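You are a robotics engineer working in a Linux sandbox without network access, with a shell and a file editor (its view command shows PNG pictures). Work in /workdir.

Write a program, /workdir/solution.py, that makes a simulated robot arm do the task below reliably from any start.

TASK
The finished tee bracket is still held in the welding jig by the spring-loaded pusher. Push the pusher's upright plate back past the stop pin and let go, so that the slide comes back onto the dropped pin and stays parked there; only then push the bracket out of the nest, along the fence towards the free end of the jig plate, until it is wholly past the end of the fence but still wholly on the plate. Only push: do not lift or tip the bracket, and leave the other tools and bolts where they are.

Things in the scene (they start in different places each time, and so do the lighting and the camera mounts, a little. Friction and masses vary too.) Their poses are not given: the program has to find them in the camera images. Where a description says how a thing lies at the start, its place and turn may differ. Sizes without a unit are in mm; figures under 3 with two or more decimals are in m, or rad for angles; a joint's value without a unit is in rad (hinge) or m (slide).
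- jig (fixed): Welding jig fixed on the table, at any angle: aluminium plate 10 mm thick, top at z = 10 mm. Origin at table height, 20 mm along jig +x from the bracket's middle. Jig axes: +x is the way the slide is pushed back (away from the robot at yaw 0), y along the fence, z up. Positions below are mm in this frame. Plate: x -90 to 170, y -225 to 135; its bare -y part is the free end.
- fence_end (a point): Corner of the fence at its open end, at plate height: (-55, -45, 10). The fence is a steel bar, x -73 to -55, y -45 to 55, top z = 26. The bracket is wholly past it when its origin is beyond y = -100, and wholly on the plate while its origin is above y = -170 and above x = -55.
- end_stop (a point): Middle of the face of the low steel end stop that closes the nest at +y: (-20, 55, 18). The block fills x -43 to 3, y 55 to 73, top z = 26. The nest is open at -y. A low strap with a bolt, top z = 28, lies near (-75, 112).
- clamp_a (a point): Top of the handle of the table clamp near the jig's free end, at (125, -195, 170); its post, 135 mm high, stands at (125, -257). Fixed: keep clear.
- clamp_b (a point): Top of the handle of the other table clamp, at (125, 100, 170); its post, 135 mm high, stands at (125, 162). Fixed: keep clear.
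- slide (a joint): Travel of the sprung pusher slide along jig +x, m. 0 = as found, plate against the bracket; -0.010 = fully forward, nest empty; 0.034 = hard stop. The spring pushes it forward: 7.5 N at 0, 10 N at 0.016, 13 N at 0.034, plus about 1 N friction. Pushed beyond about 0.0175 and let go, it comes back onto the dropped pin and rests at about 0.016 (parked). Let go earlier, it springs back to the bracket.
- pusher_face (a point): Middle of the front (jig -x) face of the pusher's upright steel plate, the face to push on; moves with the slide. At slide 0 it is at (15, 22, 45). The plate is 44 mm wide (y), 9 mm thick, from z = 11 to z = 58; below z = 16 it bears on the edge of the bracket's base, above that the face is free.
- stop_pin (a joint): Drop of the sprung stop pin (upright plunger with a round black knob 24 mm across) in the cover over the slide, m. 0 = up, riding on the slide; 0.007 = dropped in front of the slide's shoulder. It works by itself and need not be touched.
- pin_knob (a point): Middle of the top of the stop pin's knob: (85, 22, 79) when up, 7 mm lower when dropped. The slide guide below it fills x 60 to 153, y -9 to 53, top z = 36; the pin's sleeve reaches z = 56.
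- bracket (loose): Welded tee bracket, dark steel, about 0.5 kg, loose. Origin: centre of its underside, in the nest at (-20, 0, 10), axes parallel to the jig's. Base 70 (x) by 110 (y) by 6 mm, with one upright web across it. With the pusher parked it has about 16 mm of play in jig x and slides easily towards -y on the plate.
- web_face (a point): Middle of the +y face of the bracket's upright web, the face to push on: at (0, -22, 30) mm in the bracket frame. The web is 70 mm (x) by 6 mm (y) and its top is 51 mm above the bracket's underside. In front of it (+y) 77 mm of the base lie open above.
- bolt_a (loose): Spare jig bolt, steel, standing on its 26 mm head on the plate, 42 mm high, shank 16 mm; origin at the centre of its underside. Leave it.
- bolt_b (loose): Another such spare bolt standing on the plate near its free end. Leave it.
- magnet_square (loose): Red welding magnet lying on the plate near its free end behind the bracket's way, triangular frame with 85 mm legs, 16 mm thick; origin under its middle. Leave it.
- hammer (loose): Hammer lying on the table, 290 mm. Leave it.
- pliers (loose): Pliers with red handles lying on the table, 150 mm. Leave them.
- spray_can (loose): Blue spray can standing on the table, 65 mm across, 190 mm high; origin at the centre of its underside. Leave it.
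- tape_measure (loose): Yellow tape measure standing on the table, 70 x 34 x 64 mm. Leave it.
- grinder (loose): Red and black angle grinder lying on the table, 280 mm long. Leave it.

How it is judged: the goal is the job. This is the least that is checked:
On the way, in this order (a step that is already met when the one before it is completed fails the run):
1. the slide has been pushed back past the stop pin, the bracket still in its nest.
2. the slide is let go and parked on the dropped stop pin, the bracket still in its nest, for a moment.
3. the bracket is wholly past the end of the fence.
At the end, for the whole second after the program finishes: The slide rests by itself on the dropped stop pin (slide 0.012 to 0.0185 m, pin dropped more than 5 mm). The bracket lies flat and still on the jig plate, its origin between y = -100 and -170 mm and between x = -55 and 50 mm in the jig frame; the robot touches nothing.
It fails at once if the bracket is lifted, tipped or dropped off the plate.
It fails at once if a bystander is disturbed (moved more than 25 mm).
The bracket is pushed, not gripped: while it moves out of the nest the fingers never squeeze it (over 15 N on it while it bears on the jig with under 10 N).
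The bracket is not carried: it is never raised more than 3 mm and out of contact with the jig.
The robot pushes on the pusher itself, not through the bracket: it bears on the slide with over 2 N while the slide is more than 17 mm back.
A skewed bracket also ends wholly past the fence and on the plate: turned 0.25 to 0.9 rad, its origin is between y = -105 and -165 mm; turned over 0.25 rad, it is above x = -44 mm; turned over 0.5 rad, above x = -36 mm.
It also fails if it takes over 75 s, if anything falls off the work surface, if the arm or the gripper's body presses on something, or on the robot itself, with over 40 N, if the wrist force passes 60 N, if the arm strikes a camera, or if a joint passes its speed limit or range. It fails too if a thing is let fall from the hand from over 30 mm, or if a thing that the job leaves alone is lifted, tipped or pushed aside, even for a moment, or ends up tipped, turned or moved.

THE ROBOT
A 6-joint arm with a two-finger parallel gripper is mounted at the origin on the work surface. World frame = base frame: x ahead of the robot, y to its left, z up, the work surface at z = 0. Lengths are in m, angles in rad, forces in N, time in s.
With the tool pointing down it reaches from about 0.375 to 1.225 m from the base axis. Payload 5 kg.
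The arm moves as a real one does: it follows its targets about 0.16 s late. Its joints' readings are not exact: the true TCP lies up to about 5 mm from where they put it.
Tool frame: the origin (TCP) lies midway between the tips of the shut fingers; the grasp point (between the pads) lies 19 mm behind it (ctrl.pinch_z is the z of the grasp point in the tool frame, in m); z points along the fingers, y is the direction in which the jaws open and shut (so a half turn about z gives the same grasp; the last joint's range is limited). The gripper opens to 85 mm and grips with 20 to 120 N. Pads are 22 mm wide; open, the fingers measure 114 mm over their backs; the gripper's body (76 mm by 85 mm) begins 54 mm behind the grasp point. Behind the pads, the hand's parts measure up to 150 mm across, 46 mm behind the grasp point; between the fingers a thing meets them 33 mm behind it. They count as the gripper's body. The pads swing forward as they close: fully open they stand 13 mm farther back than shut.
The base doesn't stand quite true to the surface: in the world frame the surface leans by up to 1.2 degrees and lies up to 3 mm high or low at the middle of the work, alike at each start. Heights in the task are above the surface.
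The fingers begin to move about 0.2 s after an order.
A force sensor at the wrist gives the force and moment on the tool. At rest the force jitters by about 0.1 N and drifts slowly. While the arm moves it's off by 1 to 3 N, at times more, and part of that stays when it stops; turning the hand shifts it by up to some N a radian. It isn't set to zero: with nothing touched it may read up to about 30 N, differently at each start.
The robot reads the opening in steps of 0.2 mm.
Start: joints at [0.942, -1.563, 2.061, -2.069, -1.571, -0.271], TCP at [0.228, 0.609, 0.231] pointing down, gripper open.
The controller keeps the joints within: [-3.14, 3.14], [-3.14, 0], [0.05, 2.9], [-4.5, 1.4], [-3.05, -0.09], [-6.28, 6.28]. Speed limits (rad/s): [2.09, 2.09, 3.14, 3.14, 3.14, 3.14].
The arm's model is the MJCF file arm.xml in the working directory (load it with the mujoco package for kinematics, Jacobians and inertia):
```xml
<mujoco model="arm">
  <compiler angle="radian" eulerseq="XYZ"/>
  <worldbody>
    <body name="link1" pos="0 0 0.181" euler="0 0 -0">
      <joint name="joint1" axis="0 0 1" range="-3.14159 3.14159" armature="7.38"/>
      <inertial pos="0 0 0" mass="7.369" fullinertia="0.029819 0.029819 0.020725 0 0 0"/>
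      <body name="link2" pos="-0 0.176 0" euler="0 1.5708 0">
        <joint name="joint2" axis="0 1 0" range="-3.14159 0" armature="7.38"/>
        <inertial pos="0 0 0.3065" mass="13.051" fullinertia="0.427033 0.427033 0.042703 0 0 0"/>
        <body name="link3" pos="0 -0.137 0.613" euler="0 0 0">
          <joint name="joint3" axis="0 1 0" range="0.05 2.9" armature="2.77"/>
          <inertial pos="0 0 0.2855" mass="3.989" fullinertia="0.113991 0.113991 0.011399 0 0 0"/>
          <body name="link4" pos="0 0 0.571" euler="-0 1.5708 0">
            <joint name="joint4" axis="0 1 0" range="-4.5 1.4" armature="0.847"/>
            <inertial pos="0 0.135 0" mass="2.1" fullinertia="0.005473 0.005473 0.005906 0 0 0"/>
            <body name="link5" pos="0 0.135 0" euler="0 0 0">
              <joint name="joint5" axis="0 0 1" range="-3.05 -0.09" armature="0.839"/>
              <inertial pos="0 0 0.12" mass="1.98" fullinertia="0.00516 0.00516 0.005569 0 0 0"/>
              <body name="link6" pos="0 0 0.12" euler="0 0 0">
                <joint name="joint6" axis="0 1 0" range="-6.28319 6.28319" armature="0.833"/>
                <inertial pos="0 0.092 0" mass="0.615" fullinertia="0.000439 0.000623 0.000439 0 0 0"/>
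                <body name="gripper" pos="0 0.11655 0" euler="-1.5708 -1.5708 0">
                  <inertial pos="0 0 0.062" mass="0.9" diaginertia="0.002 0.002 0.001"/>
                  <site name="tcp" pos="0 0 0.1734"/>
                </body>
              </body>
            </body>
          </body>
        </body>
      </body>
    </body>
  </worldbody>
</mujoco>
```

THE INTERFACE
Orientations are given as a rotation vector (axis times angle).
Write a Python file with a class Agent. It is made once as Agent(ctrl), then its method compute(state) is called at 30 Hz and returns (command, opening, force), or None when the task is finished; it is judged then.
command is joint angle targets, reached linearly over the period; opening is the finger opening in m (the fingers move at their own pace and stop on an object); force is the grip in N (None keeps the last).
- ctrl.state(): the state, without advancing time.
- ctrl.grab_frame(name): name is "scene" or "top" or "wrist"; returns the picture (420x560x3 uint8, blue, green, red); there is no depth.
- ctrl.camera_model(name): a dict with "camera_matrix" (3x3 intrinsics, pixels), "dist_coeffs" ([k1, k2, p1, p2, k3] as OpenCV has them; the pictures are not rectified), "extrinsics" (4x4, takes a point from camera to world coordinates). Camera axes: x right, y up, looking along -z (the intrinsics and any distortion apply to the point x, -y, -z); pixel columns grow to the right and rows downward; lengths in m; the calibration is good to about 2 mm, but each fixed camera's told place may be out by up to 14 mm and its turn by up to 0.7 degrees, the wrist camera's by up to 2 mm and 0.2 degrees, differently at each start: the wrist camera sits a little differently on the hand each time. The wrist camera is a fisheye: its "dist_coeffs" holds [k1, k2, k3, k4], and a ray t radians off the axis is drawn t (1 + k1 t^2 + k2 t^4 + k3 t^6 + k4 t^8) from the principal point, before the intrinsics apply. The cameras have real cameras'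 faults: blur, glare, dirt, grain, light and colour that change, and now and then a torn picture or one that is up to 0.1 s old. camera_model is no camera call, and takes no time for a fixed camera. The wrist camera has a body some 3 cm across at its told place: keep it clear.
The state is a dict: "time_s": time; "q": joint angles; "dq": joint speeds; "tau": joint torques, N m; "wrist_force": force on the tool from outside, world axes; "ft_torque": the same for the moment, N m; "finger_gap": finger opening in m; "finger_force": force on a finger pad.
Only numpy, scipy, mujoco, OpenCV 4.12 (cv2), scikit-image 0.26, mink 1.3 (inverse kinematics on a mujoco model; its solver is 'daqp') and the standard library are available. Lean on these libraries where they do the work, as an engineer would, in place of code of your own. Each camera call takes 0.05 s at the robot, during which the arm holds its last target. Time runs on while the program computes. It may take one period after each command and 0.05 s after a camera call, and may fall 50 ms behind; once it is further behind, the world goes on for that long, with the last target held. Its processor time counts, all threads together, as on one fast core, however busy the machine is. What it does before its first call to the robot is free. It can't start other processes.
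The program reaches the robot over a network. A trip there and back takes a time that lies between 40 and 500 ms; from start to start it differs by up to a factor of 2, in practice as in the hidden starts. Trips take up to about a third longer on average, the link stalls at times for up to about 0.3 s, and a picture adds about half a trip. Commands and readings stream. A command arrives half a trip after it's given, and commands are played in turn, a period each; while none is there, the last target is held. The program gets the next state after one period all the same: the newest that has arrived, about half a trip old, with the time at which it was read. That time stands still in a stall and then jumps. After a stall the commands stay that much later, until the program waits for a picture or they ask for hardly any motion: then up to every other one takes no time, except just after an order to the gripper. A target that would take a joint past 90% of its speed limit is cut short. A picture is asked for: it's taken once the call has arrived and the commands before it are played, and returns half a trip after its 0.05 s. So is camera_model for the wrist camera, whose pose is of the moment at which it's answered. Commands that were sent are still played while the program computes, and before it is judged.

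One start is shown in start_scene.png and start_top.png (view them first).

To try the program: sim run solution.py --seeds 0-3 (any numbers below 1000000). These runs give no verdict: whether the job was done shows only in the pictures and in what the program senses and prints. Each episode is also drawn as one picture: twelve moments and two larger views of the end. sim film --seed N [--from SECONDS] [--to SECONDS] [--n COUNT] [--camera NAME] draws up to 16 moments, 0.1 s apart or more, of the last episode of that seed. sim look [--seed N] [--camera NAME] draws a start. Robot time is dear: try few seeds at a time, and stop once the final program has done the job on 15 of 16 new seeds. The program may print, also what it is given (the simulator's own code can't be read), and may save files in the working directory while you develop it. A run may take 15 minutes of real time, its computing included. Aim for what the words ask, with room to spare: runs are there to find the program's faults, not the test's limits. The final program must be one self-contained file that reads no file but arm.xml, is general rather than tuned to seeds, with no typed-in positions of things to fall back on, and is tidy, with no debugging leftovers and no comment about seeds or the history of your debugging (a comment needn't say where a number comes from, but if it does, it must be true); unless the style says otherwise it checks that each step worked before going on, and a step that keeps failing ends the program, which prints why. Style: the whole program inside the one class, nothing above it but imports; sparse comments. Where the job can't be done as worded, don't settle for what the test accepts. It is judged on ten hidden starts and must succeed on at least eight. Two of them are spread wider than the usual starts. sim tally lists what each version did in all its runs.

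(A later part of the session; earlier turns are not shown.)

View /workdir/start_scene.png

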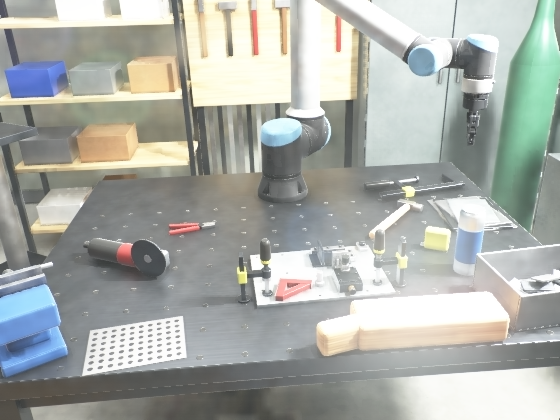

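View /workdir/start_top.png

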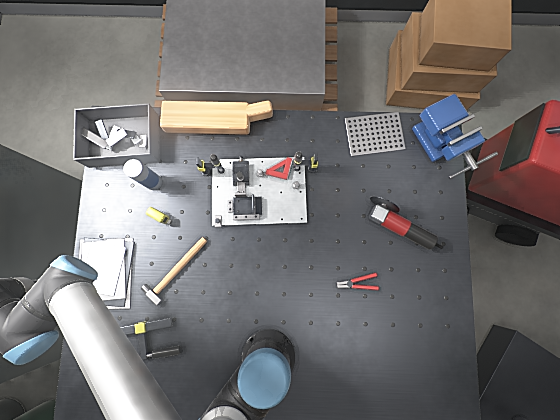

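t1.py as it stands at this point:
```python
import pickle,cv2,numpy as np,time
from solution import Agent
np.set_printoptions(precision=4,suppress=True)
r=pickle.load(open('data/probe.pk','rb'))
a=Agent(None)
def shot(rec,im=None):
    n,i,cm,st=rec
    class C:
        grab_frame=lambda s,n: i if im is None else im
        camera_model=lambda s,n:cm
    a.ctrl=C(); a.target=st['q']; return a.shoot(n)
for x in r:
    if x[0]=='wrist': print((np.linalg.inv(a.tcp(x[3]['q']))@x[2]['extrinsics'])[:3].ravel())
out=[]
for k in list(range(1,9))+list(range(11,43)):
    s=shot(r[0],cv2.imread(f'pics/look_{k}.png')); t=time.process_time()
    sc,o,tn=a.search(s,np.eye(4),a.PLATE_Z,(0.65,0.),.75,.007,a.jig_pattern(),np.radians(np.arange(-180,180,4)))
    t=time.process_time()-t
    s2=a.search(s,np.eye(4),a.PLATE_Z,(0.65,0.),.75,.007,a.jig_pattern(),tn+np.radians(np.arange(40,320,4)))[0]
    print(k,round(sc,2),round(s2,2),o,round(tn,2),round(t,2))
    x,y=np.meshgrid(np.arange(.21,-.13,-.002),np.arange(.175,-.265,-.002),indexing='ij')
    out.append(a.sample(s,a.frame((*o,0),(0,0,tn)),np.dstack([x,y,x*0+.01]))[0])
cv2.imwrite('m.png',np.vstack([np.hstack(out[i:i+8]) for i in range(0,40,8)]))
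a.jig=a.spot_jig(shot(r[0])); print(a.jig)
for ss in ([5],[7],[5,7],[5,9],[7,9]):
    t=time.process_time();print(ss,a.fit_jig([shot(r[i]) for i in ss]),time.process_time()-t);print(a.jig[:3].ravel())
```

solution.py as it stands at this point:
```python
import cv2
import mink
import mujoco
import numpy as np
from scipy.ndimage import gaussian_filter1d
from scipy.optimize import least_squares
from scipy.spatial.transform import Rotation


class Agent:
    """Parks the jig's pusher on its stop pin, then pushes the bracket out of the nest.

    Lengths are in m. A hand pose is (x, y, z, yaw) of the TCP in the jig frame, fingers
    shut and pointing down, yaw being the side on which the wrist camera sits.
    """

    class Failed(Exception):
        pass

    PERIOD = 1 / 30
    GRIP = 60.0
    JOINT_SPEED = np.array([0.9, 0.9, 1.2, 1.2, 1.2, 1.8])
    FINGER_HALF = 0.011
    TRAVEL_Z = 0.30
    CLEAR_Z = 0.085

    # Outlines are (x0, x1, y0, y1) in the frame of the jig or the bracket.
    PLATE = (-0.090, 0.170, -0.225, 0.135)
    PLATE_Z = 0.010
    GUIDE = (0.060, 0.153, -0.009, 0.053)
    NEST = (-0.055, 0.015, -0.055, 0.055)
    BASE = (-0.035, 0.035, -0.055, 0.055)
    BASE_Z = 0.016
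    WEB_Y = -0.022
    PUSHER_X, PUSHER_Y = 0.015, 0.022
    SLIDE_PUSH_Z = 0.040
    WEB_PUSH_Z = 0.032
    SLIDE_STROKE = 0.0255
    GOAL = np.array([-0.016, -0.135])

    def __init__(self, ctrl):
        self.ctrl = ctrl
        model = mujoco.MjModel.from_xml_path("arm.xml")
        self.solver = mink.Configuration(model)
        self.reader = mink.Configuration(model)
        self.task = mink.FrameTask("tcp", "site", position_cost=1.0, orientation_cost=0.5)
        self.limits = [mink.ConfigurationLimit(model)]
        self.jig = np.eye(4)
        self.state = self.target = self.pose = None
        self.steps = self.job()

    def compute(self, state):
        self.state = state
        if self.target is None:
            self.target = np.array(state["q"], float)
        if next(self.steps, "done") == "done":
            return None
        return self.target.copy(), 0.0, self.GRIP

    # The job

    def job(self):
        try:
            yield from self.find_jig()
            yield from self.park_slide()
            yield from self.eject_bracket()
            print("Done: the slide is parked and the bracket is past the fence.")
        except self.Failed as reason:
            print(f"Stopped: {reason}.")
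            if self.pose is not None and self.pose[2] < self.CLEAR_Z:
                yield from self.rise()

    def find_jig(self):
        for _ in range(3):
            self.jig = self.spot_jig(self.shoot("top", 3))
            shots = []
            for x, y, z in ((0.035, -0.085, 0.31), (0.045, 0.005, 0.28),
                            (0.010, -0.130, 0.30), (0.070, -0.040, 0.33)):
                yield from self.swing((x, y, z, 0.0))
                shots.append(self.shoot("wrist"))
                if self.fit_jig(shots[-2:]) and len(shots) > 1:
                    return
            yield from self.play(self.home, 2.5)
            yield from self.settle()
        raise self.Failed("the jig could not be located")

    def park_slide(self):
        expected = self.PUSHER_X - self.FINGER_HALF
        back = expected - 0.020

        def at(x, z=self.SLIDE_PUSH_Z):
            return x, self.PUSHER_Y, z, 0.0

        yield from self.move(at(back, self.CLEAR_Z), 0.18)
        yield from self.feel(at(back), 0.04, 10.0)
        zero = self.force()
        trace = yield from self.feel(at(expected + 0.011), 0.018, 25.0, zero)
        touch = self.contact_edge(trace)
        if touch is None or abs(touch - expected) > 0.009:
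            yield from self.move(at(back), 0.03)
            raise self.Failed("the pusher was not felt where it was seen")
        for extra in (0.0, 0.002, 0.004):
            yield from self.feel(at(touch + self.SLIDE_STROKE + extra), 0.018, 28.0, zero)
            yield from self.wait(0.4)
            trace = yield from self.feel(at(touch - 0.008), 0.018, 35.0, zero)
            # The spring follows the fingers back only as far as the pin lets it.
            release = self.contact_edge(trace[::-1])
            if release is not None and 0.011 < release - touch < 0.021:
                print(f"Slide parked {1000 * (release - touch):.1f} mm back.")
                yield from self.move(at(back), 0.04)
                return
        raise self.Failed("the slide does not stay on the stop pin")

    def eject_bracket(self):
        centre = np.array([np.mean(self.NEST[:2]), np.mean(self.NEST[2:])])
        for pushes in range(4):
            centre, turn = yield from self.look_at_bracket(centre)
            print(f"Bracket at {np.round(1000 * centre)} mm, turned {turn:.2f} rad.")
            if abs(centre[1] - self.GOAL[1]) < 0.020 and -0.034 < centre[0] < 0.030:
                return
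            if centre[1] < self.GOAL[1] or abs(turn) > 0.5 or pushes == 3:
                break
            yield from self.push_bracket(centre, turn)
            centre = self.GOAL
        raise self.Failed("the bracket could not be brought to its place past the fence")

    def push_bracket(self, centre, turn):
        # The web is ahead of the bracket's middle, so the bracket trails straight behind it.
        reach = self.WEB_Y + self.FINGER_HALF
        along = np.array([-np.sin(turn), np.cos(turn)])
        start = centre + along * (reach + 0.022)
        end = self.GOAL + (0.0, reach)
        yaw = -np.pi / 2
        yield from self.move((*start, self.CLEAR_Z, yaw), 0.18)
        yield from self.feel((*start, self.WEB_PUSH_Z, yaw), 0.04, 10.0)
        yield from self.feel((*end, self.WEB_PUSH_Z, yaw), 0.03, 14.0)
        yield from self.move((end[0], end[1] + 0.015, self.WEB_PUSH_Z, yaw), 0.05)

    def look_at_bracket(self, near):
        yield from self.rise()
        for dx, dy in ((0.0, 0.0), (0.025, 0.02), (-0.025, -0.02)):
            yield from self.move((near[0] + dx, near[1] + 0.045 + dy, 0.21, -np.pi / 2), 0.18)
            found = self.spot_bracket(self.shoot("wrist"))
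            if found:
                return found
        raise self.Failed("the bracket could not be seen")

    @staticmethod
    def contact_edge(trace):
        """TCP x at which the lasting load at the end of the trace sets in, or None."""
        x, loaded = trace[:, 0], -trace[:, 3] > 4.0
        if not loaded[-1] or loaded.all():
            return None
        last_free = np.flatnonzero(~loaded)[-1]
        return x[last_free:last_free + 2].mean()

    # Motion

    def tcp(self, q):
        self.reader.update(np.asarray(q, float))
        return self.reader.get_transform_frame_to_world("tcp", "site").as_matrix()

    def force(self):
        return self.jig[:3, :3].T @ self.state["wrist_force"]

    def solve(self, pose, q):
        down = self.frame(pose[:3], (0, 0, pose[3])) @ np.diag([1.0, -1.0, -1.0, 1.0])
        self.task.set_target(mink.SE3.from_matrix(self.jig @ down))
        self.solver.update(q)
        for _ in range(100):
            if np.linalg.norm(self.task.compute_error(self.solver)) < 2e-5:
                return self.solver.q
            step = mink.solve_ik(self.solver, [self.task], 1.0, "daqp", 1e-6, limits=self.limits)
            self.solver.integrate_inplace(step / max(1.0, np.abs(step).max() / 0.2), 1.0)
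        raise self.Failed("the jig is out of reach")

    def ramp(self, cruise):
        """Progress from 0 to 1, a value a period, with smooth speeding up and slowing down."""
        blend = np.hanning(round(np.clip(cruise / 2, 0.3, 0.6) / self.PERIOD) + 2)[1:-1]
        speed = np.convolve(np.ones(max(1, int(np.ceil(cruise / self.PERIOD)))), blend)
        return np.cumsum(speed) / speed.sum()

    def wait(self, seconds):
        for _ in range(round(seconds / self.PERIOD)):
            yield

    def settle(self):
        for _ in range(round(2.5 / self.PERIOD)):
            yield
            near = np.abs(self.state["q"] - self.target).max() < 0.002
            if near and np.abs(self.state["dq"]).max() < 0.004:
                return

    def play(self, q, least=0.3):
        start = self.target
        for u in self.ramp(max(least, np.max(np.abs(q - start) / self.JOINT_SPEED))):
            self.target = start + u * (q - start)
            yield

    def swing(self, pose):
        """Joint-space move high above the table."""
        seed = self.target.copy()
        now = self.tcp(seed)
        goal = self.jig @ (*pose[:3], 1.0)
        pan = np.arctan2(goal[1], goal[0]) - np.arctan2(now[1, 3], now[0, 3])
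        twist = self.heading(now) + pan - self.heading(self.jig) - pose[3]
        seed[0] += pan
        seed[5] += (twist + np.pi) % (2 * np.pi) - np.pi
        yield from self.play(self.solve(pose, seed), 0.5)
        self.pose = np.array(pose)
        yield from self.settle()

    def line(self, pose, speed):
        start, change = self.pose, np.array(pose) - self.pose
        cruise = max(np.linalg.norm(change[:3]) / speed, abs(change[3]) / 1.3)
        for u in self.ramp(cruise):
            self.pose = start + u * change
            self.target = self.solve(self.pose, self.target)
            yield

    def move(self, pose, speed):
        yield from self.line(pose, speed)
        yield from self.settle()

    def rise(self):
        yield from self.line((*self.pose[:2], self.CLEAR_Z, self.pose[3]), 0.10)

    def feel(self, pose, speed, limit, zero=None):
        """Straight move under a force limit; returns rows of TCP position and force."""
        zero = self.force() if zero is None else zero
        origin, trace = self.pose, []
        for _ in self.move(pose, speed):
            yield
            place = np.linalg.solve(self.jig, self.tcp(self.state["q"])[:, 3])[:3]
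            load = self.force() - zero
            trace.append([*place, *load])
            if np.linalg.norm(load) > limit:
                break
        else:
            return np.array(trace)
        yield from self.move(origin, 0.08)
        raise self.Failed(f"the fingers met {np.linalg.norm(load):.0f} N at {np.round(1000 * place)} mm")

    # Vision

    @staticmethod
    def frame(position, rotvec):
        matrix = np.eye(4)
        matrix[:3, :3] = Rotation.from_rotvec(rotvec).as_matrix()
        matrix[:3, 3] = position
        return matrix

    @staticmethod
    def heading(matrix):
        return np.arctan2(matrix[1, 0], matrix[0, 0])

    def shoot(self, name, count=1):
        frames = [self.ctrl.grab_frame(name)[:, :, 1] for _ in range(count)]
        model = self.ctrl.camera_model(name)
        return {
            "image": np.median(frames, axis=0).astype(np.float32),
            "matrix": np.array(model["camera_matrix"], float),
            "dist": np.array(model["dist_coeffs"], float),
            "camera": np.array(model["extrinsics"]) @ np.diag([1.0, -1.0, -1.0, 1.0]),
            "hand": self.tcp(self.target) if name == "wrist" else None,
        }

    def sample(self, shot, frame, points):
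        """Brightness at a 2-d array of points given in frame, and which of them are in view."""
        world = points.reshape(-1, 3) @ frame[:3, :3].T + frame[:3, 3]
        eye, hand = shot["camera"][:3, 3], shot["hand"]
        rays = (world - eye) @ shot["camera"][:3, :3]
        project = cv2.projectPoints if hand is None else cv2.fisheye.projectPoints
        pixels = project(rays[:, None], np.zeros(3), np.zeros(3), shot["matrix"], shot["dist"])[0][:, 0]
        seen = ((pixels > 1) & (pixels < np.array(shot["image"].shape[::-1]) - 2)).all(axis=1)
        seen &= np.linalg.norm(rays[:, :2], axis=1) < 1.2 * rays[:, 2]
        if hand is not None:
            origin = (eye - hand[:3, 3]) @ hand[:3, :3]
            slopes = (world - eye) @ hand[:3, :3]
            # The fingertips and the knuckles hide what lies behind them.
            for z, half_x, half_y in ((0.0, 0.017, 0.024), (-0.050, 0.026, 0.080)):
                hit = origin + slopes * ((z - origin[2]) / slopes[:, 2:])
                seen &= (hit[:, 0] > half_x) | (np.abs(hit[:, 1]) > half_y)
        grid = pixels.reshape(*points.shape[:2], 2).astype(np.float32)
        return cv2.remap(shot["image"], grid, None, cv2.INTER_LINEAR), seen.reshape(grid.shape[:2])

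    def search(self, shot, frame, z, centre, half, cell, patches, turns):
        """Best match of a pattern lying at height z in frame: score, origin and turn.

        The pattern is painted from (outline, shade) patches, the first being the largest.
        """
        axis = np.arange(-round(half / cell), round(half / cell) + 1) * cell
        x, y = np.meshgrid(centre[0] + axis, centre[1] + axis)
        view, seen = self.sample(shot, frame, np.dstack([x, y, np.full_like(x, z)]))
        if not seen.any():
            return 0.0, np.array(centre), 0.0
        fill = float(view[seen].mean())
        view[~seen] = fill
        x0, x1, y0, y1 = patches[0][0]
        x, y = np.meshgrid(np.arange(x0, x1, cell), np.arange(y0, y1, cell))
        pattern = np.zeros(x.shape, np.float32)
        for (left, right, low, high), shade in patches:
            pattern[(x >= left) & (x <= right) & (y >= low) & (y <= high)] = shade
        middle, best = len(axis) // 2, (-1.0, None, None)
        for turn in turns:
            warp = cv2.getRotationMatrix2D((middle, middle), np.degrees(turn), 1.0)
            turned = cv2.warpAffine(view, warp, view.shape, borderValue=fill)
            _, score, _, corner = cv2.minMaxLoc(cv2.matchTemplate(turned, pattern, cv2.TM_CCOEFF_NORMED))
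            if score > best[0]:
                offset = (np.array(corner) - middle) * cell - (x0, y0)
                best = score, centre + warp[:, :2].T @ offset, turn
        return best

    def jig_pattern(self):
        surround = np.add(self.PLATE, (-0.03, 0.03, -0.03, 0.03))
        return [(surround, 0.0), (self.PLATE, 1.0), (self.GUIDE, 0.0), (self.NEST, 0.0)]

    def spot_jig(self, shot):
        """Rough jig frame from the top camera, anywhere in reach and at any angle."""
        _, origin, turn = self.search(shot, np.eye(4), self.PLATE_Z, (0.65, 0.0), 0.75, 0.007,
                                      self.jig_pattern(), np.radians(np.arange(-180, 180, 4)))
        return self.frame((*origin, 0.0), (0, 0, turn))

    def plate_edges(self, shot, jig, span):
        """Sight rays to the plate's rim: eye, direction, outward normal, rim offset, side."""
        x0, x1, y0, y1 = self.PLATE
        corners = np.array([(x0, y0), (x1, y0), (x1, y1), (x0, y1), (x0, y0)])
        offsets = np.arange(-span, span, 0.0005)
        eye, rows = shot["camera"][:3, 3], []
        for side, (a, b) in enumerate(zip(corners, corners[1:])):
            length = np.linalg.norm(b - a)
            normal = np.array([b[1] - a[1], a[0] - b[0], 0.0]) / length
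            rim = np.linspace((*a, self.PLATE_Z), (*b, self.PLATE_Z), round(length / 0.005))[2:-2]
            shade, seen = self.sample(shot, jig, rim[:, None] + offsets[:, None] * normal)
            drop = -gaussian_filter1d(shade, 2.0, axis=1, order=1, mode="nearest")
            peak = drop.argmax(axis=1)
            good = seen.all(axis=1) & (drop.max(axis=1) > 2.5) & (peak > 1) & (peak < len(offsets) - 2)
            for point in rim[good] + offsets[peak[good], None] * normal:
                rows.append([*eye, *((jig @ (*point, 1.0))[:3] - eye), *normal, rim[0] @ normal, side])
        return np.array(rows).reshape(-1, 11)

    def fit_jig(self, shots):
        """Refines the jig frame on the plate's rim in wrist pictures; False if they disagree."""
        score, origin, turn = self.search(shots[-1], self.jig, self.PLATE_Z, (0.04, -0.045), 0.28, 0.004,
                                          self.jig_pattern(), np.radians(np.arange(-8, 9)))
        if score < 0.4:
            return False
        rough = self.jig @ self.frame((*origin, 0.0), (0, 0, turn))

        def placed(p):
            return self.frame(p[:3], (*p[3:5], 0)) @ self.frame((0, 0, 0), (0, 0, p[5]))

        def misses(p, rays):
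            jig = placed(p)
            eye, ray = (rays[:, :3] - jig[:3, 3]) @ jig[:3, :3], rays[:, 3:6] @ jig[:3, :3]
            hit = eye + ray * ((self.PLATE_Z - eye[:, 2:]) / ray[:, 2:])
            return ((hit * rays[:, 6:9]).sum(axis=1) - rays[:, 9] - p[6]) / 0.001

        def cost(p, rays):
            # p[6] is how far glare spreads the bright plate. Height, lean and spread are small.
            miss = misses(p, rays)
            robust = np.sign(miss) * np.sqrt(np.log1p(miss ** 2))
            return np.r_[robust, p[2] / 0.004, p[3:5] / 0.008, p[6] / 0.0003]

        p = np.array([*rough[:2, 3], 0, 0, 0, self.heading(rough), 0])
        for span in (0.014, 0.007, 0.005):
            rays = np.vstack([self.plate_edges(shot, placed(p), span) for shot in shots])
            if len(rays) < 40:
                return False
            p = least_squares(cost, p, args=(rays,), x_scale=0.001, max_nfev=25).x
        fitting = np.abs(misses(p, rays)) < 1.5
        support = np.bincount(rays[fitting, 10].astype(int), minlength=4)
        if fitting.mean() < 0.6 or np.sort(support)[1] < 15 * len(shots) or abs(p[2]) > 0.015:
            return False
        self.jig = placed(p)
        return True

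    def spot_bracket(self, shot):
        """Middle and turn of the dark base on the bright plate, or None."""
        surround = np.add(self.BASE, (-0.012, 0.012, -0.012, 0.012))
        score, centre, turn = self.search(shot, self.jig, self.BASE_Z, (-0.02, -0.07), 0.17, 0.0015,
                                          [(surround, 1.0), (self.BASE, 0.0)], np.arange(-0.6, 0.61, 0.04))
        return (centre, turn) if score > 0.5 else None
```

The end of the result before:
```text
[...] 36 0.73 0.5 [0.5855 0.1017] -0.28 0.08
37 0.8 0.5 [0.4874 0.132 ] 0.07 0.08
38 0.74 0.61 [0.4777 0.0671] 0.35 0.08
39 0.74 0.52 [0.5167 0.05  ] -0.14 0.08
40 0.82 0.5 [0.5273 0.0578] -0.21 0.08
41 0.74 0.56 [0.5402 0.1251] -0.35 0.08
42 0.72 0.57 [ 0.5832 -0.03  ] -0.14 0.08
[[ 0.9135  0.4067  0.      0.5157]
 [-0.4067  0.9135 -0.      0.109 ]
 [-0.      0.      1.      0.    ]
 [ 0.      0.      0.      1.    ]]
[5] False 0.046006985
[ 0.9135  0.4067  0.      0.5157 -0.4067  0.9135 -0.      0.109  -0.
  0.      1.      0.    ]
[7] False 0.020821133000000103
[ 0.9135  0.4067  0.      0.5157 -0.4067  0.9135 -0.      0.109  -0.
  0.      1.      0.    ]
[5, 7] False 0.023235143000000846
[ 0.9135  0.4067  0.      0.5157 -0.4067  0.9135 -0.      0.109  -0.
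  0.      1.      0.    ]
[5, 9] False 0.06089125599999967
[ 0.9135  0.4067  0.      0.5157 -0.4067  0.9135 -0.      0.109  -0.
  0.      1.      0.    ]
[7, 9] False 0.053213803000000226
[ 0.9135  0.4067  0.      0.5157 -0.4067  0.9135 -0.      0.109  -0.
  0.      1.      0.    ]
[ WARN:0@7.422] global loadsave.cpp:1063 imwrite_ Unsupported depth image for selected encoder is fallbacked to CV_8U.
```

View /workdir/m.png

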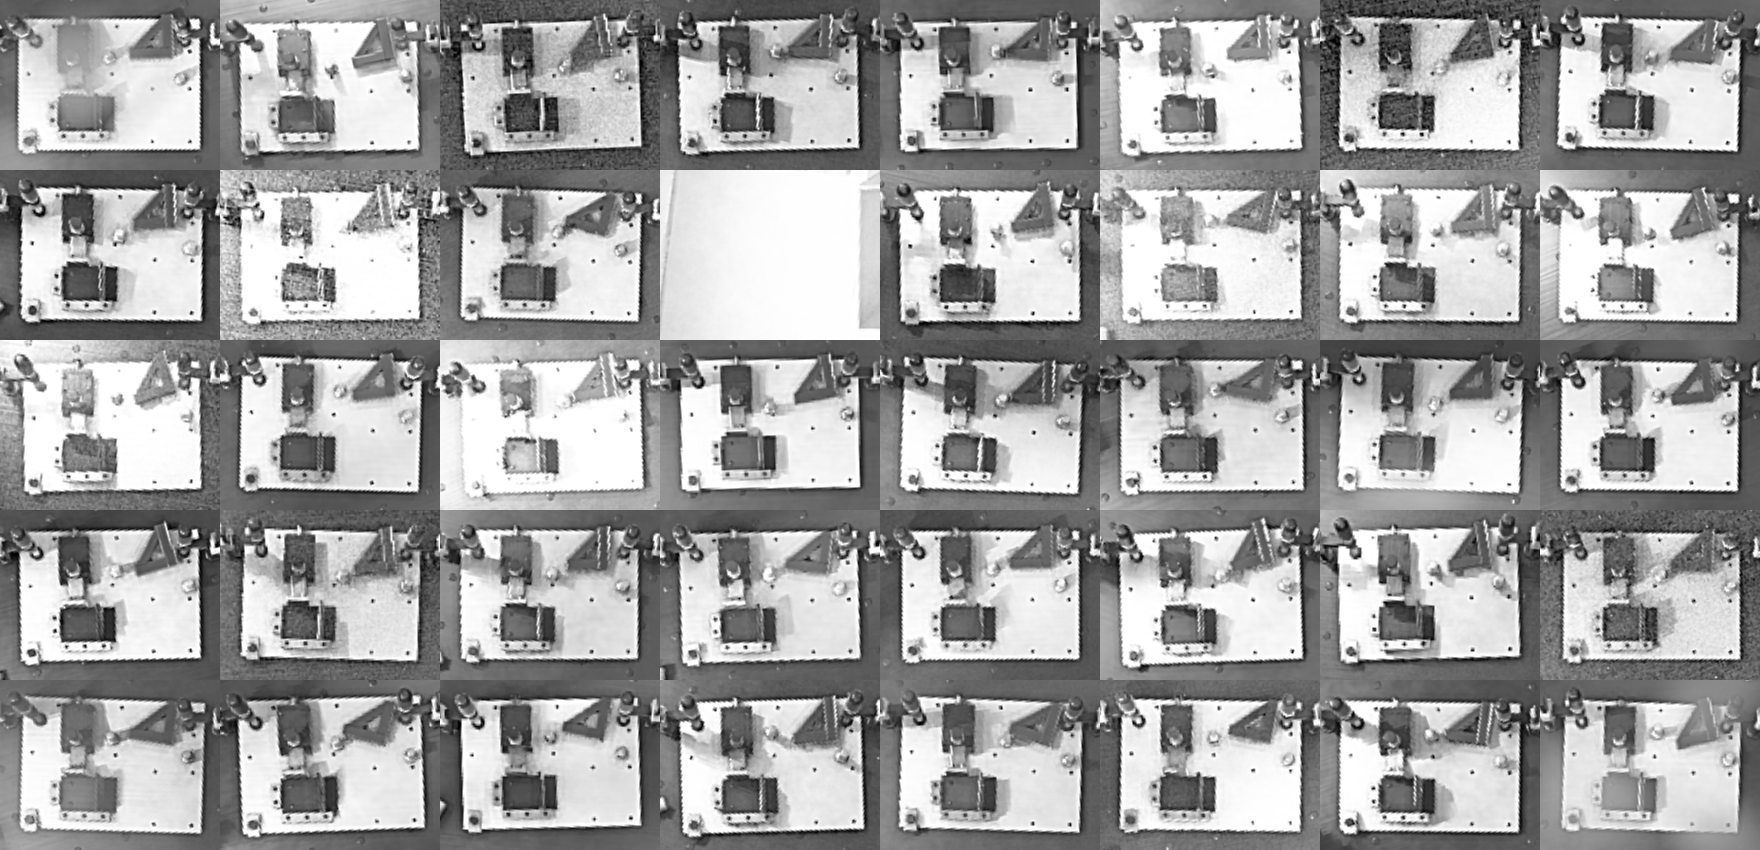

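```bash
cd /workdir; python -c "
import cv2,numpy as np
im=[cv2.imread(f'pics/look_{i}.png') for i in (14,21,18,25)]
cv2.imwrite('m.png',np.vstack([np.hstack(im[i:i+2]) for i in (0,2)]))"
```

View /workdir/m.png

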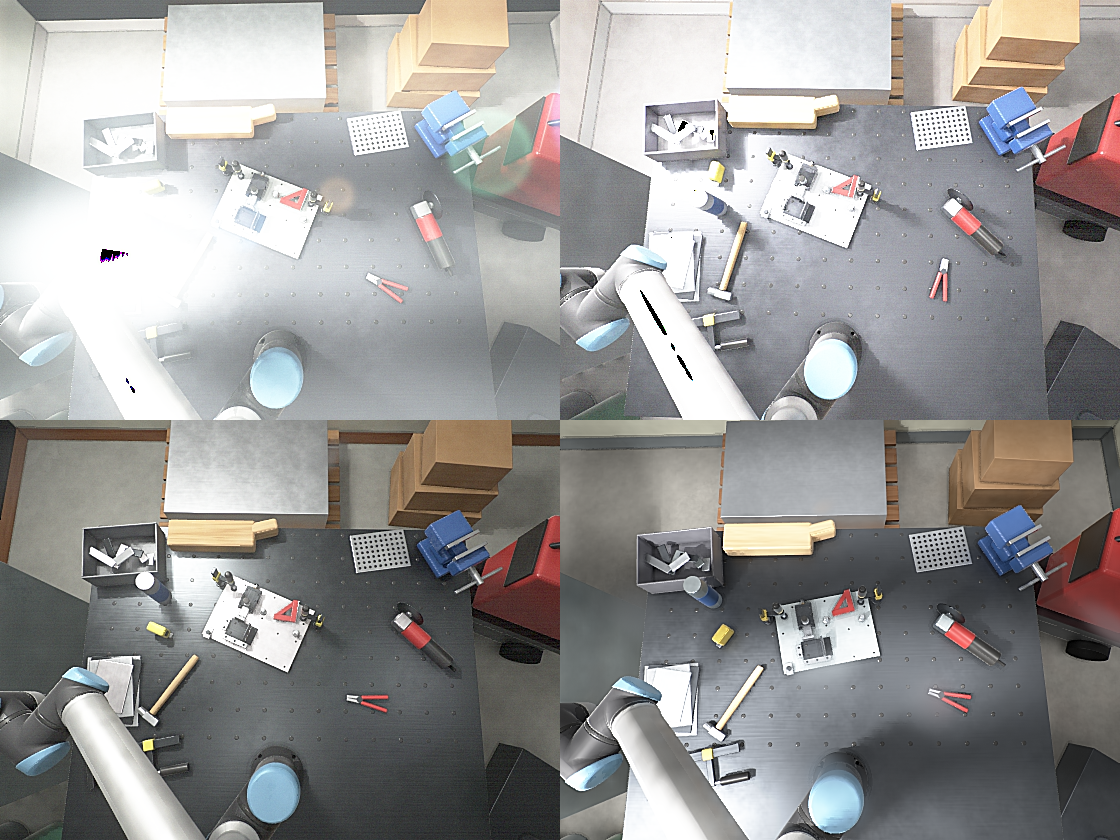

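```bash
cd /workdir; python - <<'E'
s=open('solution.py').read()
old=s[s.index("        if not seen.any():"):s.index("    def jig_pattern")]
new='''        seen = cv2.erode(seen.astype(np.float32), np.ones((5, 5)))
        x0, x1, y0, y1 = np.add(patches[0][0], np.array([-4, 4, -4, 4]) * cell)
        x, y = np.meshgrid(np.arange(x0, x1, cell), np.arange(y0, y1, cell))
        pattern = np.zeros(x.shape, np.float32)
        for (left, right, low, high), shade in patches:
            pattern[(x >= left) & (x <= right) & (y >= low) & (y <= high)] = shade
        pattern = self.gradient(pattern)
        pattern /= np.linalg.norm(pattern, axis=2).sum()
        # Edge directions are matched, not brightness, which glare and shadow change.
        edges = self.gradient(view)
        edges *= (seen / (np.linalg.norm(edges, axis=2) + 3.0))[..., None]
        middle, best = len(axis) // 2, (-1.0, None, None)
        for turn in turns:
            warp = cv2.getRotationMatrix2D((middle, middle), np.degrees(turn), 1.0)
            turned = cv2.transform(cv2.warpAffine(edges, warp, view.shape), warp[:, :2])
            _, score, _, corner = cv2.minMaxLoc(cv2.matchTemplate(turned, pattern, cv2.TM_CCORR))
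            if score > best[0]:
                offset = (np.array(corner) - middle) * cell - (x0, y0)
                best = score, centre + warp[:, :2].T @ offset, turn
        return best

    @staticmethod
    def gradient(image):
        return np.dstack(np.gradient(cv2.GaussianBlur(image, (0, 0), 0.9))[::-1])

'''
s=s.replace(old,new)
s=s.replace('''        surround = np.add(self.PLATE, (-0.03, 0.03, -0.03, 0.03))
        return [(surround, 0.0), (self.PLATE, 1.0), (self.GUIDE, 0.0), (self.NEST, 0.0)]''','''        return [(self.PLATE, 1.0), (self.GUIDE, 0.0), (self.NEST, 0.0)]''')
s=s.replace('''        surround = np.add(self.BASE, (-0.012, 0.012, -0.012, 0.012))
''','').replace("[(surround, 1.0), (self.BASE, 0.0)]","[(self.BASE, -1.0)]")
s=s.replace("        if score < 0.4:\n","        print('score',score,origin,turn)\n        if score < 0.2:\n").replace("        if fitting.mean() < 0.6","        print('fit',p,fitting.mean(),support)\n        if fitting.mean() < 0.6")
open('solution.py','w').write(s)
E
python t1.py 2>&1 | tail -n +11
```

```text
  0.312  -0.9501 -0.1423]
1 0.68 0.47 [0.5223 0.1116] -0.42 0.34
2 0.51 0.32 [0.5047 0.1965] -0.21 0.33
3 0.64 0.43 [ 0.551 -0.034] 0.0 0.32
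4 0.64 0.42 [0.5726 0.0561] 0.21 0.31
5 0.6 0.37 [0.5497 0.0852] -0.07 0.33
6 0.61 0.36 [0.5362 0.0753] -0.21 0.32
7 0.72 0.43 [0.5351 0.1042] -0.21 0.3
8 0.66 0.44 [0.5285 0.039 ] 0.28 0.31
11 0.73 0.47 [0.5112 0.1433] 0.21 0.3
12 0.54 0.35 [0.5382 0.0843] 0.14 0.32
13 0.59 0.36 [0.5372 0.059 ] -0.42 0.33
14 0.37 0.3 [0.5266 0.0867] -0.42 0.31
15 0.63 0.43 [0.4906 0.1389] 0.21 0.38
16 0.62 0.38 [0.5204 0.1359] -0.21 0.4
17 0.58 0.39 [0.5429 0.116 ] 0.28 0.41
18 0.57 0.39 [0.56   0.1101] -0.42 0.41
19 0.52 0.4 [0.5126 0.1655] 0.14 0.4
20 0.69 0.46 [ 0.5123 -0.0832] -0.42 0.29
21 0.48 0.35 [0.5657 0.1229] -0.42 0.29
22 0.65 0.35 [0.5183 0.0383] -0.07 0.29
23 0.63 0.39 [0.4973 0.0401] 0.21 0.29
24 0.62 0.41 [0.5609 0.1676] -0.35 0.29
25 0.65 0.4 [0.493  0.0607] 0.21 0.4
26 0.61 0.37 [0.5657 0.0169] -0.35 0.41
27 0.67 0.4 [0.5234 0.0956] -0.28 0.31
28 0.62 0.36 [ 0.5813 -0.0644] -0.07 0.3
29 0.6 0.38 [0.5052 0.0704] 0.21 0.29
30 0.64 0.39 [0.565  0.0763] -0.21 0.28
31 0.64 0.36 [0.5415 0.0341] -0.42 0.28
32 0.59 0.37 [0.5065 0.1134] 0.42 0.28
33 0.6 0.39 [0.5658 0.0863] 0.07 0.28
34 0.54 0.32 [ 0.4967 -0.0149] -0.42 0.29
35 0.65 0.42 [0.5706 0.184 ] -0.28 0.29
36 0.65 0.43 [0.5845 0.1008] -0.21 0.32
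37 0.65 0.41 [0.492  0.1373] 0.07 0.28
38 0.63 0.41 [0.4759 0.0615] 0.42 0.3
39 0.63 0.39 [0.5213 0.0474] -0.14 0.3
40 0.7 0.45 [0.5333 0.0616] -0.21 0.3
41 0.64 0.44 [0.54   0.1305] -0.35 0.29
42 0.62 0.4 [ 0.5809 -0.0317] -0.14 0.29
[[ 0.9135  0.4067  0.      0.5223]
 [-0.4067  0.9135 -0.      0.1116]
 [-0.      0.      1.      0.    ]
 [ 0.      0.      0.      1.    ]]
score 0.38643860816955566 [-0.014 -0.008] 0.0
fit [ 0.5041  0.1101  0.0016  0.0183  0.0091 -0.4047  0.0001] 0.9444444444444444 [ 5 61 41 12]
[5] False 0.06832463099999941
[ 0.9135  0.4067  0.      0.5223 -0.4067  0.9135 -0.      0.1116 -0.
  0.      1.      0.    ]
score 0.26547718048095703 [-0.014 -0.008] 0.0
fit [ 0.5044  0.1097  0.0006  0.0092  0.0051 -0.4056 -0.    ] 0.9655172413793104 [ 0 53 31  0]
[7] False 0.06790053399999962
[ 0.9135  0.4067  0.      0.5223 -0.4067  0.9135 -0.      0.1116 -0.
  0.      1.      0.    ]
score 0.26547718048095703 [-0.014 -0.008] 0.0
fit [ 0.5038  0.1099  0.001   0.0176  0.0138 -0.405   0.0001] 0.9441860465116279 [  5 114  73  11]
[5, 7] False 0.07568652099999795
[ 0.9135  0.4067  0.      0.5223 -0.4067  0.9135 -0.      0.1116 -0.
  0.      1.      0.    ]
score 0.2951369881629944 [-0.014 -0.008] 0.0
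fit [ 0.5046  0.1099  0.0026  0.0204  0.0041 -0.4042 -0.0002] 0.9476190476190476 [ 20 115  48  16]
[5, 9] False 0.06929566699999867
[ 0.9135  0.4067  0.      0.5223 -0.4067  0.9135 -0.      0.1116 -0.
  0.      1.      0.    ]
score 0.2951369881629944 [-0.014 -0.008] 0.0
fit [ 0.5046  0.1095  0.001   0.0142  0.0023 -0.4051 -0.0001] 0.9534883720930233 [ 15 107  37   5]
[7, 9] False 0.06763740199999901
[ 0.9135  0.4067  0.      0.5223 -0.4067  0.9135 -0.      0.1116 -0.
  0.      1.      0.    ]
```

```bash
cd /workdir; python - <<'E'
s=open('solution.py').read()
s=s.replace("        print('score',score,origin,turn)\n","").replace("        print('fit',p,fitting.mean(),support)\n","")
s=s.replace("(centre, turn) if score > 0.5","(centre, turn) if score > 0.3")
open('solution.py','w').write(s)
E
cat > log_tail.py <<'E'


import pickle, time, os
Base = Agent
class Agent(Base):
    def __init__(s, ctrl):
        np.set_printoptions(precision=4, suppress=True, linewidth=150)
        super().__init__(ctrl); s.L = dict(shots=[], st=[], traces=[])
    def compute(s, st):
        r = super().compute(st)
        s.L['st'].append((st, s.target.copy()))
        if r is None:
            s.L['jig'] = s.jig
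            n = f'data/run_{int(time.time()*1000)%10**8}.pk'; pickle.dump(s.L, open(n, 'wb')); print(n)
        return r
    def shoot(s, *a):
        r = super().shoot(*a); s.L['shots'].append((r, s.jig.copy())); return r
    def search(s, *a):
        r = super().search(*a); print(f" t={s.state['time_s']:.1f} search", round(r[0], 2), r[1], round(r[2], 3)); return r
    def fit_jig(s, *a):
        r = super().fit_jig(*a); print(' fit', r, s.jig[:3, 3], s.jig[:2, 2], round(s.heading(s.jig), 4)); return r
    def contact_edge(s, t):
        r = super().contact_edge(t); print(' edge', r); return r
    def feel(s, *a):
        r = yield from super().feel(*a); s.L['traces'].append(r)
        print(f" t={s.state['time_s']:.1f} feel", r[-1, :3], 'peak', np.abs(r[:, 3:]).max(0).round(1)); return r
E
cat solution.py log_tail.py > dev.py; sim run dev.py --seeds 0
```

```text
seed 0: ran (37.81 s, 0.81 s of it while the program computed)
  peaks (forces smoothed over 0.04 s; joint_speed as a share of its limit): {'wrist_N': 16.72, 'joint_speed': 0.42}
  printed:
     t=0.0 search 0.68 [0.5223 0.1116] -0.419
     t=3.6 search 0.61 [-0.014 -0.004] 0.0
     fit True [0.5034 0.1104 0.0003] [ 0.0093 -0.0252] -0.4049
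     t=5.4 search 0.6 [ 0.002 -0.   ] 0.0
     fit True [0.5035 0.1102 0.0008] [ 0.0067 -0.0256] -0.4053
     t=10.1 feel [-0.016   0.022   0.0401] peak [0.6 1.  0.5]
     t=12.6 feel [0.0143 0.022  0.0399] peak [10.8  0.7 10.6]
     edge 0.0045533418839876945
     t=14.1 feel [0.0294 0.0221 0.0399] peak [12.   0.7 11.9]
     t=17.2 feel [-0.0033  0.022   0.04  ] peak [11.8  1.4 11.8]
     edge 0.02077740681858955
    Slide parked 16.2 mm back.
     t=21.3 search 0.78 [-0.0195  0.    ] 0.0
    Bracket at [-20.   0.] mm, turned 0.00 rad.
     t=26.0 feel [-0.0195  0.011   0.0321] peak [0.7 0.8 0.6]
     t=32.4 feel [-0.0159 -0.1459  0.0321] peak [0.8 4.9 1.8]
     t=35.9 search 0.84 [-0.015  -0.1365] 0.0
    Bracket at [ -15. -136.] mm, turned 0.00 rad.
    Done: the slide is parked and the bracket is past the fence.
    data/run_14656629.pk
seed 0 drawn, picture: /workdir/pics/film_2_0.png
1 run
```

View /workdir/pics/film_2_0.png

```bash
cd /workdir; cat > show.py <<'E'
import pickle,sys,cv2,numpy as np
rows=[]
for f in sys.argv[1:]:
    L=pickle.load(open(f,'rb'))
    im=[cv2.resize(s[0]['image'],(420,315),interpolation=cv2.INTER_AREA) for s in L['shots'][1:]]
    im=(im[:2]+im[-2:]+[im[0]*0]*4)[:4]
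    rows.append(np.hstack(im))
cv2.imwrite('m.png',np.vstack(rows).astype(np.uint8))
E
python show.py data/run_*.pk; python -c "
import pickle,glob,numpy as np
np.set_printoptions(precision=1,suppress=True,linewidth=150)
L=pickle.load(open(glob.glob('data/run_*')[0],'rb'))
for i in (1,2,3,5): print(i);print((L['traces'][i]*[1e3,1e3,1e3,1,1,1])[::4 if i<5 else 8])
"; sim film --seed 0 --from 10 --to 33 --n 12 --camera wrist
```

View /workdir/m.png

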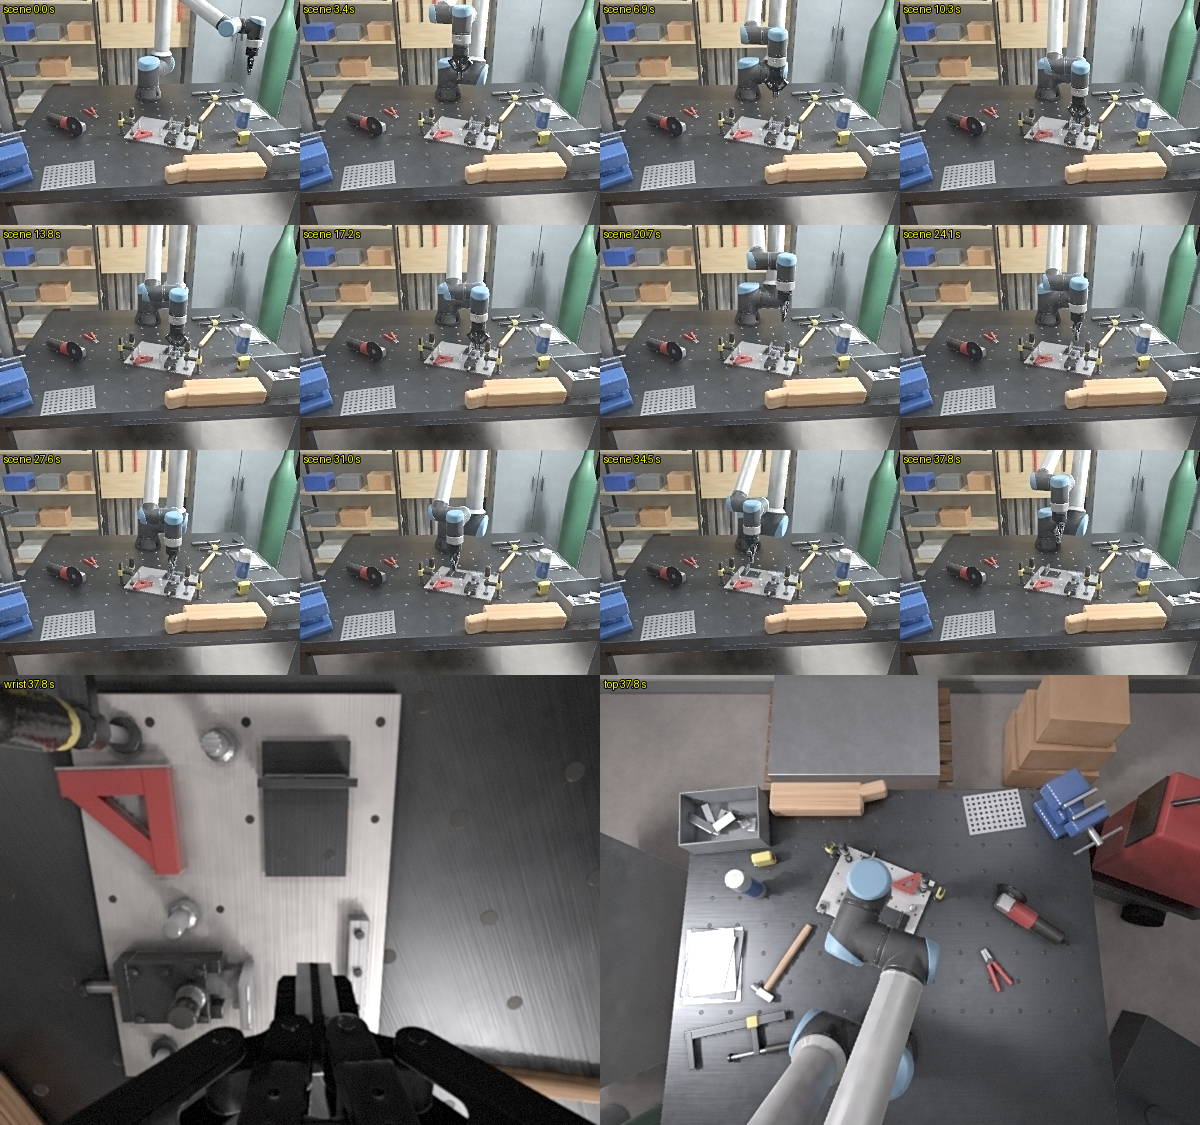

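```text
1
[[-16.   22.   40.1  -0.1   0.2  -0. ]
 [-16.   22.   40.    0.3   0.2   0. ]
 [-16.   22.   40.    0.4   0.1  -0.1]
 [-15.8  22.   40.    0.2   0.3  -0.1]
 [-15.3  22.   40.    0.2   0.2  -0. ]
 [-13.8  22.   40.   -0.2   0.3  -0. ]
 [-11.7  22.   40.    0.3   0.5  -0.3]
 [ -9.4  22.   40.    0.3   0.2  -0.5]
 [ -6.9  22.   40.   -0.3  -0.   -0.8]
 [ -4.8  22.   40.   -0.2  -0.1  -0.7]
 [ -2.1  22.   40.    0.2   0.1  -0.9]
 [  0.3  22.   40.    0.2   0.4  -0.4]
 [  2.6  22.   40.    0.3   0.3  -0.2]
 [  4.8  22.   40.   -8.4   0.1   5.3]
 [  6.9  22.   39.9  -9.   -0.6   8.5]
 [  9.3  22.   39.9  -9.6  -0.4   9.5]
 [ 11.3  22.   39.9 -10.4  -0.2   9.8]
 [ 13.3  22.   39.9 -10.6  -0.2  10.1]
 [ 14.2  22.   39.9 -10.2  -0.   10.2]]
2
[[ 14.4  22.   39.9 -10.2  -0.3  10.4]
 [ 14.5  22.   39.9 -10.1  -0.2  10.5]
 [ 14.5  22.   39.9 -10.2  -0.3  10.4]
 [ 14.8  22.   39.9 -10.   -0.4  10.8]
 [ 16.   22.   39.9 -10.5  -0.5  11.3]
 [ 17.9  22.   39.9 -11.2  -0.4   9.7]
 [ 19.9  22.   39.9 -11.8  -0.1  10.6]
 [ 22.3  22.1  39.9 -11.1   0.6   9.8]
 [ 24.3  22.1  39.9 -11.1  -0.1  10.2]
 [ 27.   22.1  39.9 -11.6  -0.1  11.3]
 [ 28.5  22.1  39.9 -11.7   0.2  11.7]
 [ 29.3  22.1  39.9 -11.7   0.3  11.5]]
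3
[[ 29.5  22.1  39.9 -11.8   0.1  11.6]
 [ 29.5  22.1  39.9 -11.7   0.1  11.5]
 [ 29.5  22.1  39.9 -11.5   0.3  11.5]
 [ 29.4  22.1  39.9 -10.9   0.4  10.7]
 [ 28.8  22.1  39.9 -10.9   1.2  10.3]
 [ 27.2  22.1  39.9 -10.3   0.8   9.8]
 [ 25.3  22.1  39.9  -9.9   1.2   8.9]
 [ 22.8  22.1  39.9  -9.5   0.9   8.1]
 [ 20.6  22.1  39.9  -3.8   0.9   2.9]
 [ 18.5  22.   40.    0.8   0.6  -0.3]
 [ 16.4  22.   40.    0.1   0.4  -0.6]
 [ 13.9  22.   40.    0.2   0.5  -0.3]
 [ 11.6  22.   40.    0.1   0.3  -0.5]
 [  9.7  22.   40.    0.3   0.2  -0.2]
 [  6.9  22.   40.   -0.1  -0.1  -0.5]
 [  4.3  22.   40.    0.4   0.4  -0.6]
 [  2.4  22.   40.    0.2   0.5  -0.4]
 [  0.4  22.   40.    0.1   0.5  -0.7]
 [ -1.4  22.   40.    0.8   0.1  -0.5]
 [ -2.8  22.   40.    0.2   0.6  -0.2]
 [ -3.3  22.   40.    0.5   0.2  -0.3]]
5
[[ -19.5   11.    32.1   -0.3   -0.     0.1]
 [ -19.5   11.    32.    -0.    -0.    -0.2]
 [ -19.5    9.5   32.    -0.1   -0.2   -0.1]
 [ -19.3    4.3   32.    -0.1   -0.3   -0.1]
 [ -19.3    1.5   32.    -0.1    0.1   -0.6]
 [ -19.1   -7.6   32.     0.2    0.    -0.6]
 [ -18.9  -14.1   32.    -0.3    1.2   -0.1]
 [ -18.7  -22.7   32.     0.     1.1    0.2]
 [ -18.5  -29.9   32.1   -0.1    1.7    0.1]
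 [ -18.3  -38.1   32.1   -0.6    1.3    1.3]
 [ -18.1  -46.6   32.1   -0.     1.5    1.3]
 [ -17.9  -53.2   32.1    0.1    1.7    1.5]
 [ -17.8  -61.    32.1    0.1    1.     0.7]
 [ -17.6  -68.7   32.1   -0.3    1.5    1.1]
 [ -17.4  -76.9   32.1   -0.3    1.7    1.1]
 [ -17.3  -84.6   32.1   -0.1    1.4    1.2]
 [ -17.2  -88.3   32.1   -0.3    1.2    1.5]
 [ -16.9 -100.7   32.1    0.     0.9    1.2]
 [ -16.7 -108.2   32.1   -0.     1.3    1.4]
 [ -16.5 -116.6   32.1   -0.3    1.3    1.5]
 [ -16.4 -124.4   32.1   -0.1    1.3    1.2]
 [ -16.2 -132.6   32.1   -0.2    1.5    1.4]
 [ -16.1 -138.    32.1    0.2    1.5    1.4]
 [ -15.9 -145.2   32.1   -0.3    1.2    1.4]]
picture: /workdir/pics/part_0_0.png
```

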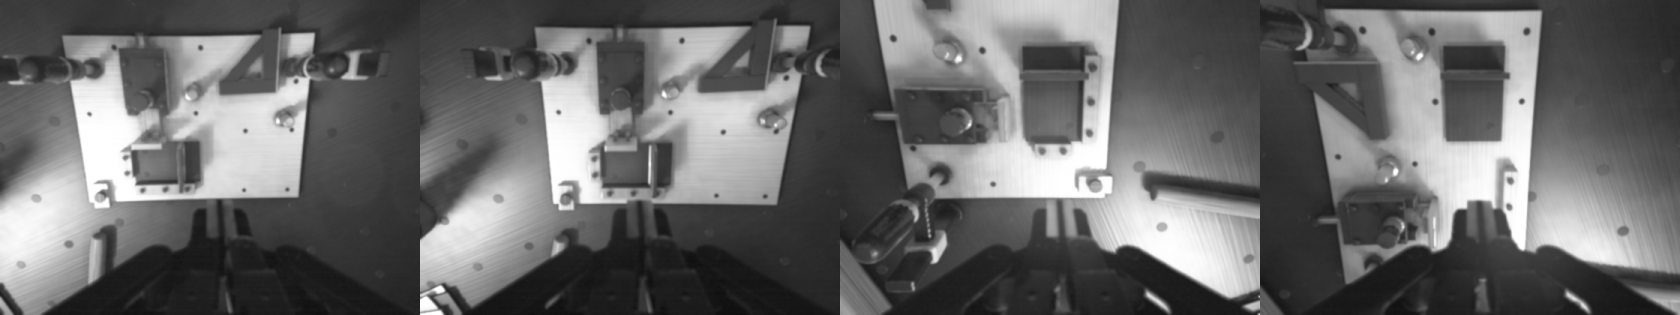

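View /workdir/pics/part_0_0.png

```bash
cd /workdir; python -c "
import pickle,glob,numpy as np
from solution import Agent
np.set_printoptions(precision=3,suppress=True,linewidth=150)
L=pickle.load(open(glob.glob('data/run_*')[0],'rb'));a=Agent(None);J=L['jig'][:3,:3]
S=[s for s,_ in L['st']]
def at(t):
    x=[s for s in S if t<s['time_s']<t+.3]; return J.T@np.mean([s['wrist_force'] for s in x],0),J.T@np.mean([s['ft_torque'] for s in x],0),x[0]['finger_gap'],x[0]['finger_force']
for t0,ts in((10.1,(12.5,14.2)),(26,(27.2,29,31))):
  for t in ts: print(t,at(t)[0]-at(t0)[0],at(t)[1]-at(t0)[1],at(t)[2:])
"
```

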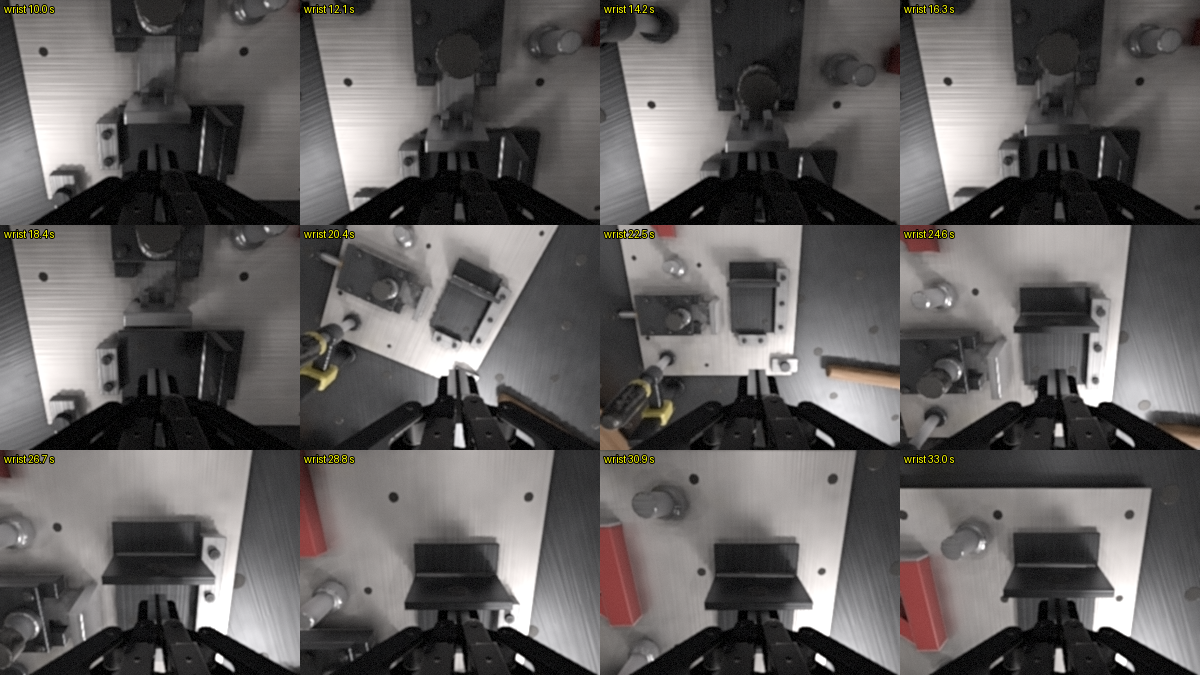

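```text
12.5 [-10.411  -0.359  10.528] [-0.2    2.769 -0.002] (0.0, 5.193279013037682)
14.2 [-11.983  -0.037  11.83 ] [-0.061  3.114  0.006] (-0.0, 5.790479779243469)
27.2 [ 0.128  0.917 -0.486] [ 0.155 -0.003 -0.004] (0.0, 0.0)
29 [0.175 1.406 1.027] [ 0.349  0.008 -0.004] (0.0, 0.6817206926643848)
31 [0.072 1.504 1.008] [ 0.351  0.015 -0.005] (0.0, 0.66321169026196)
```

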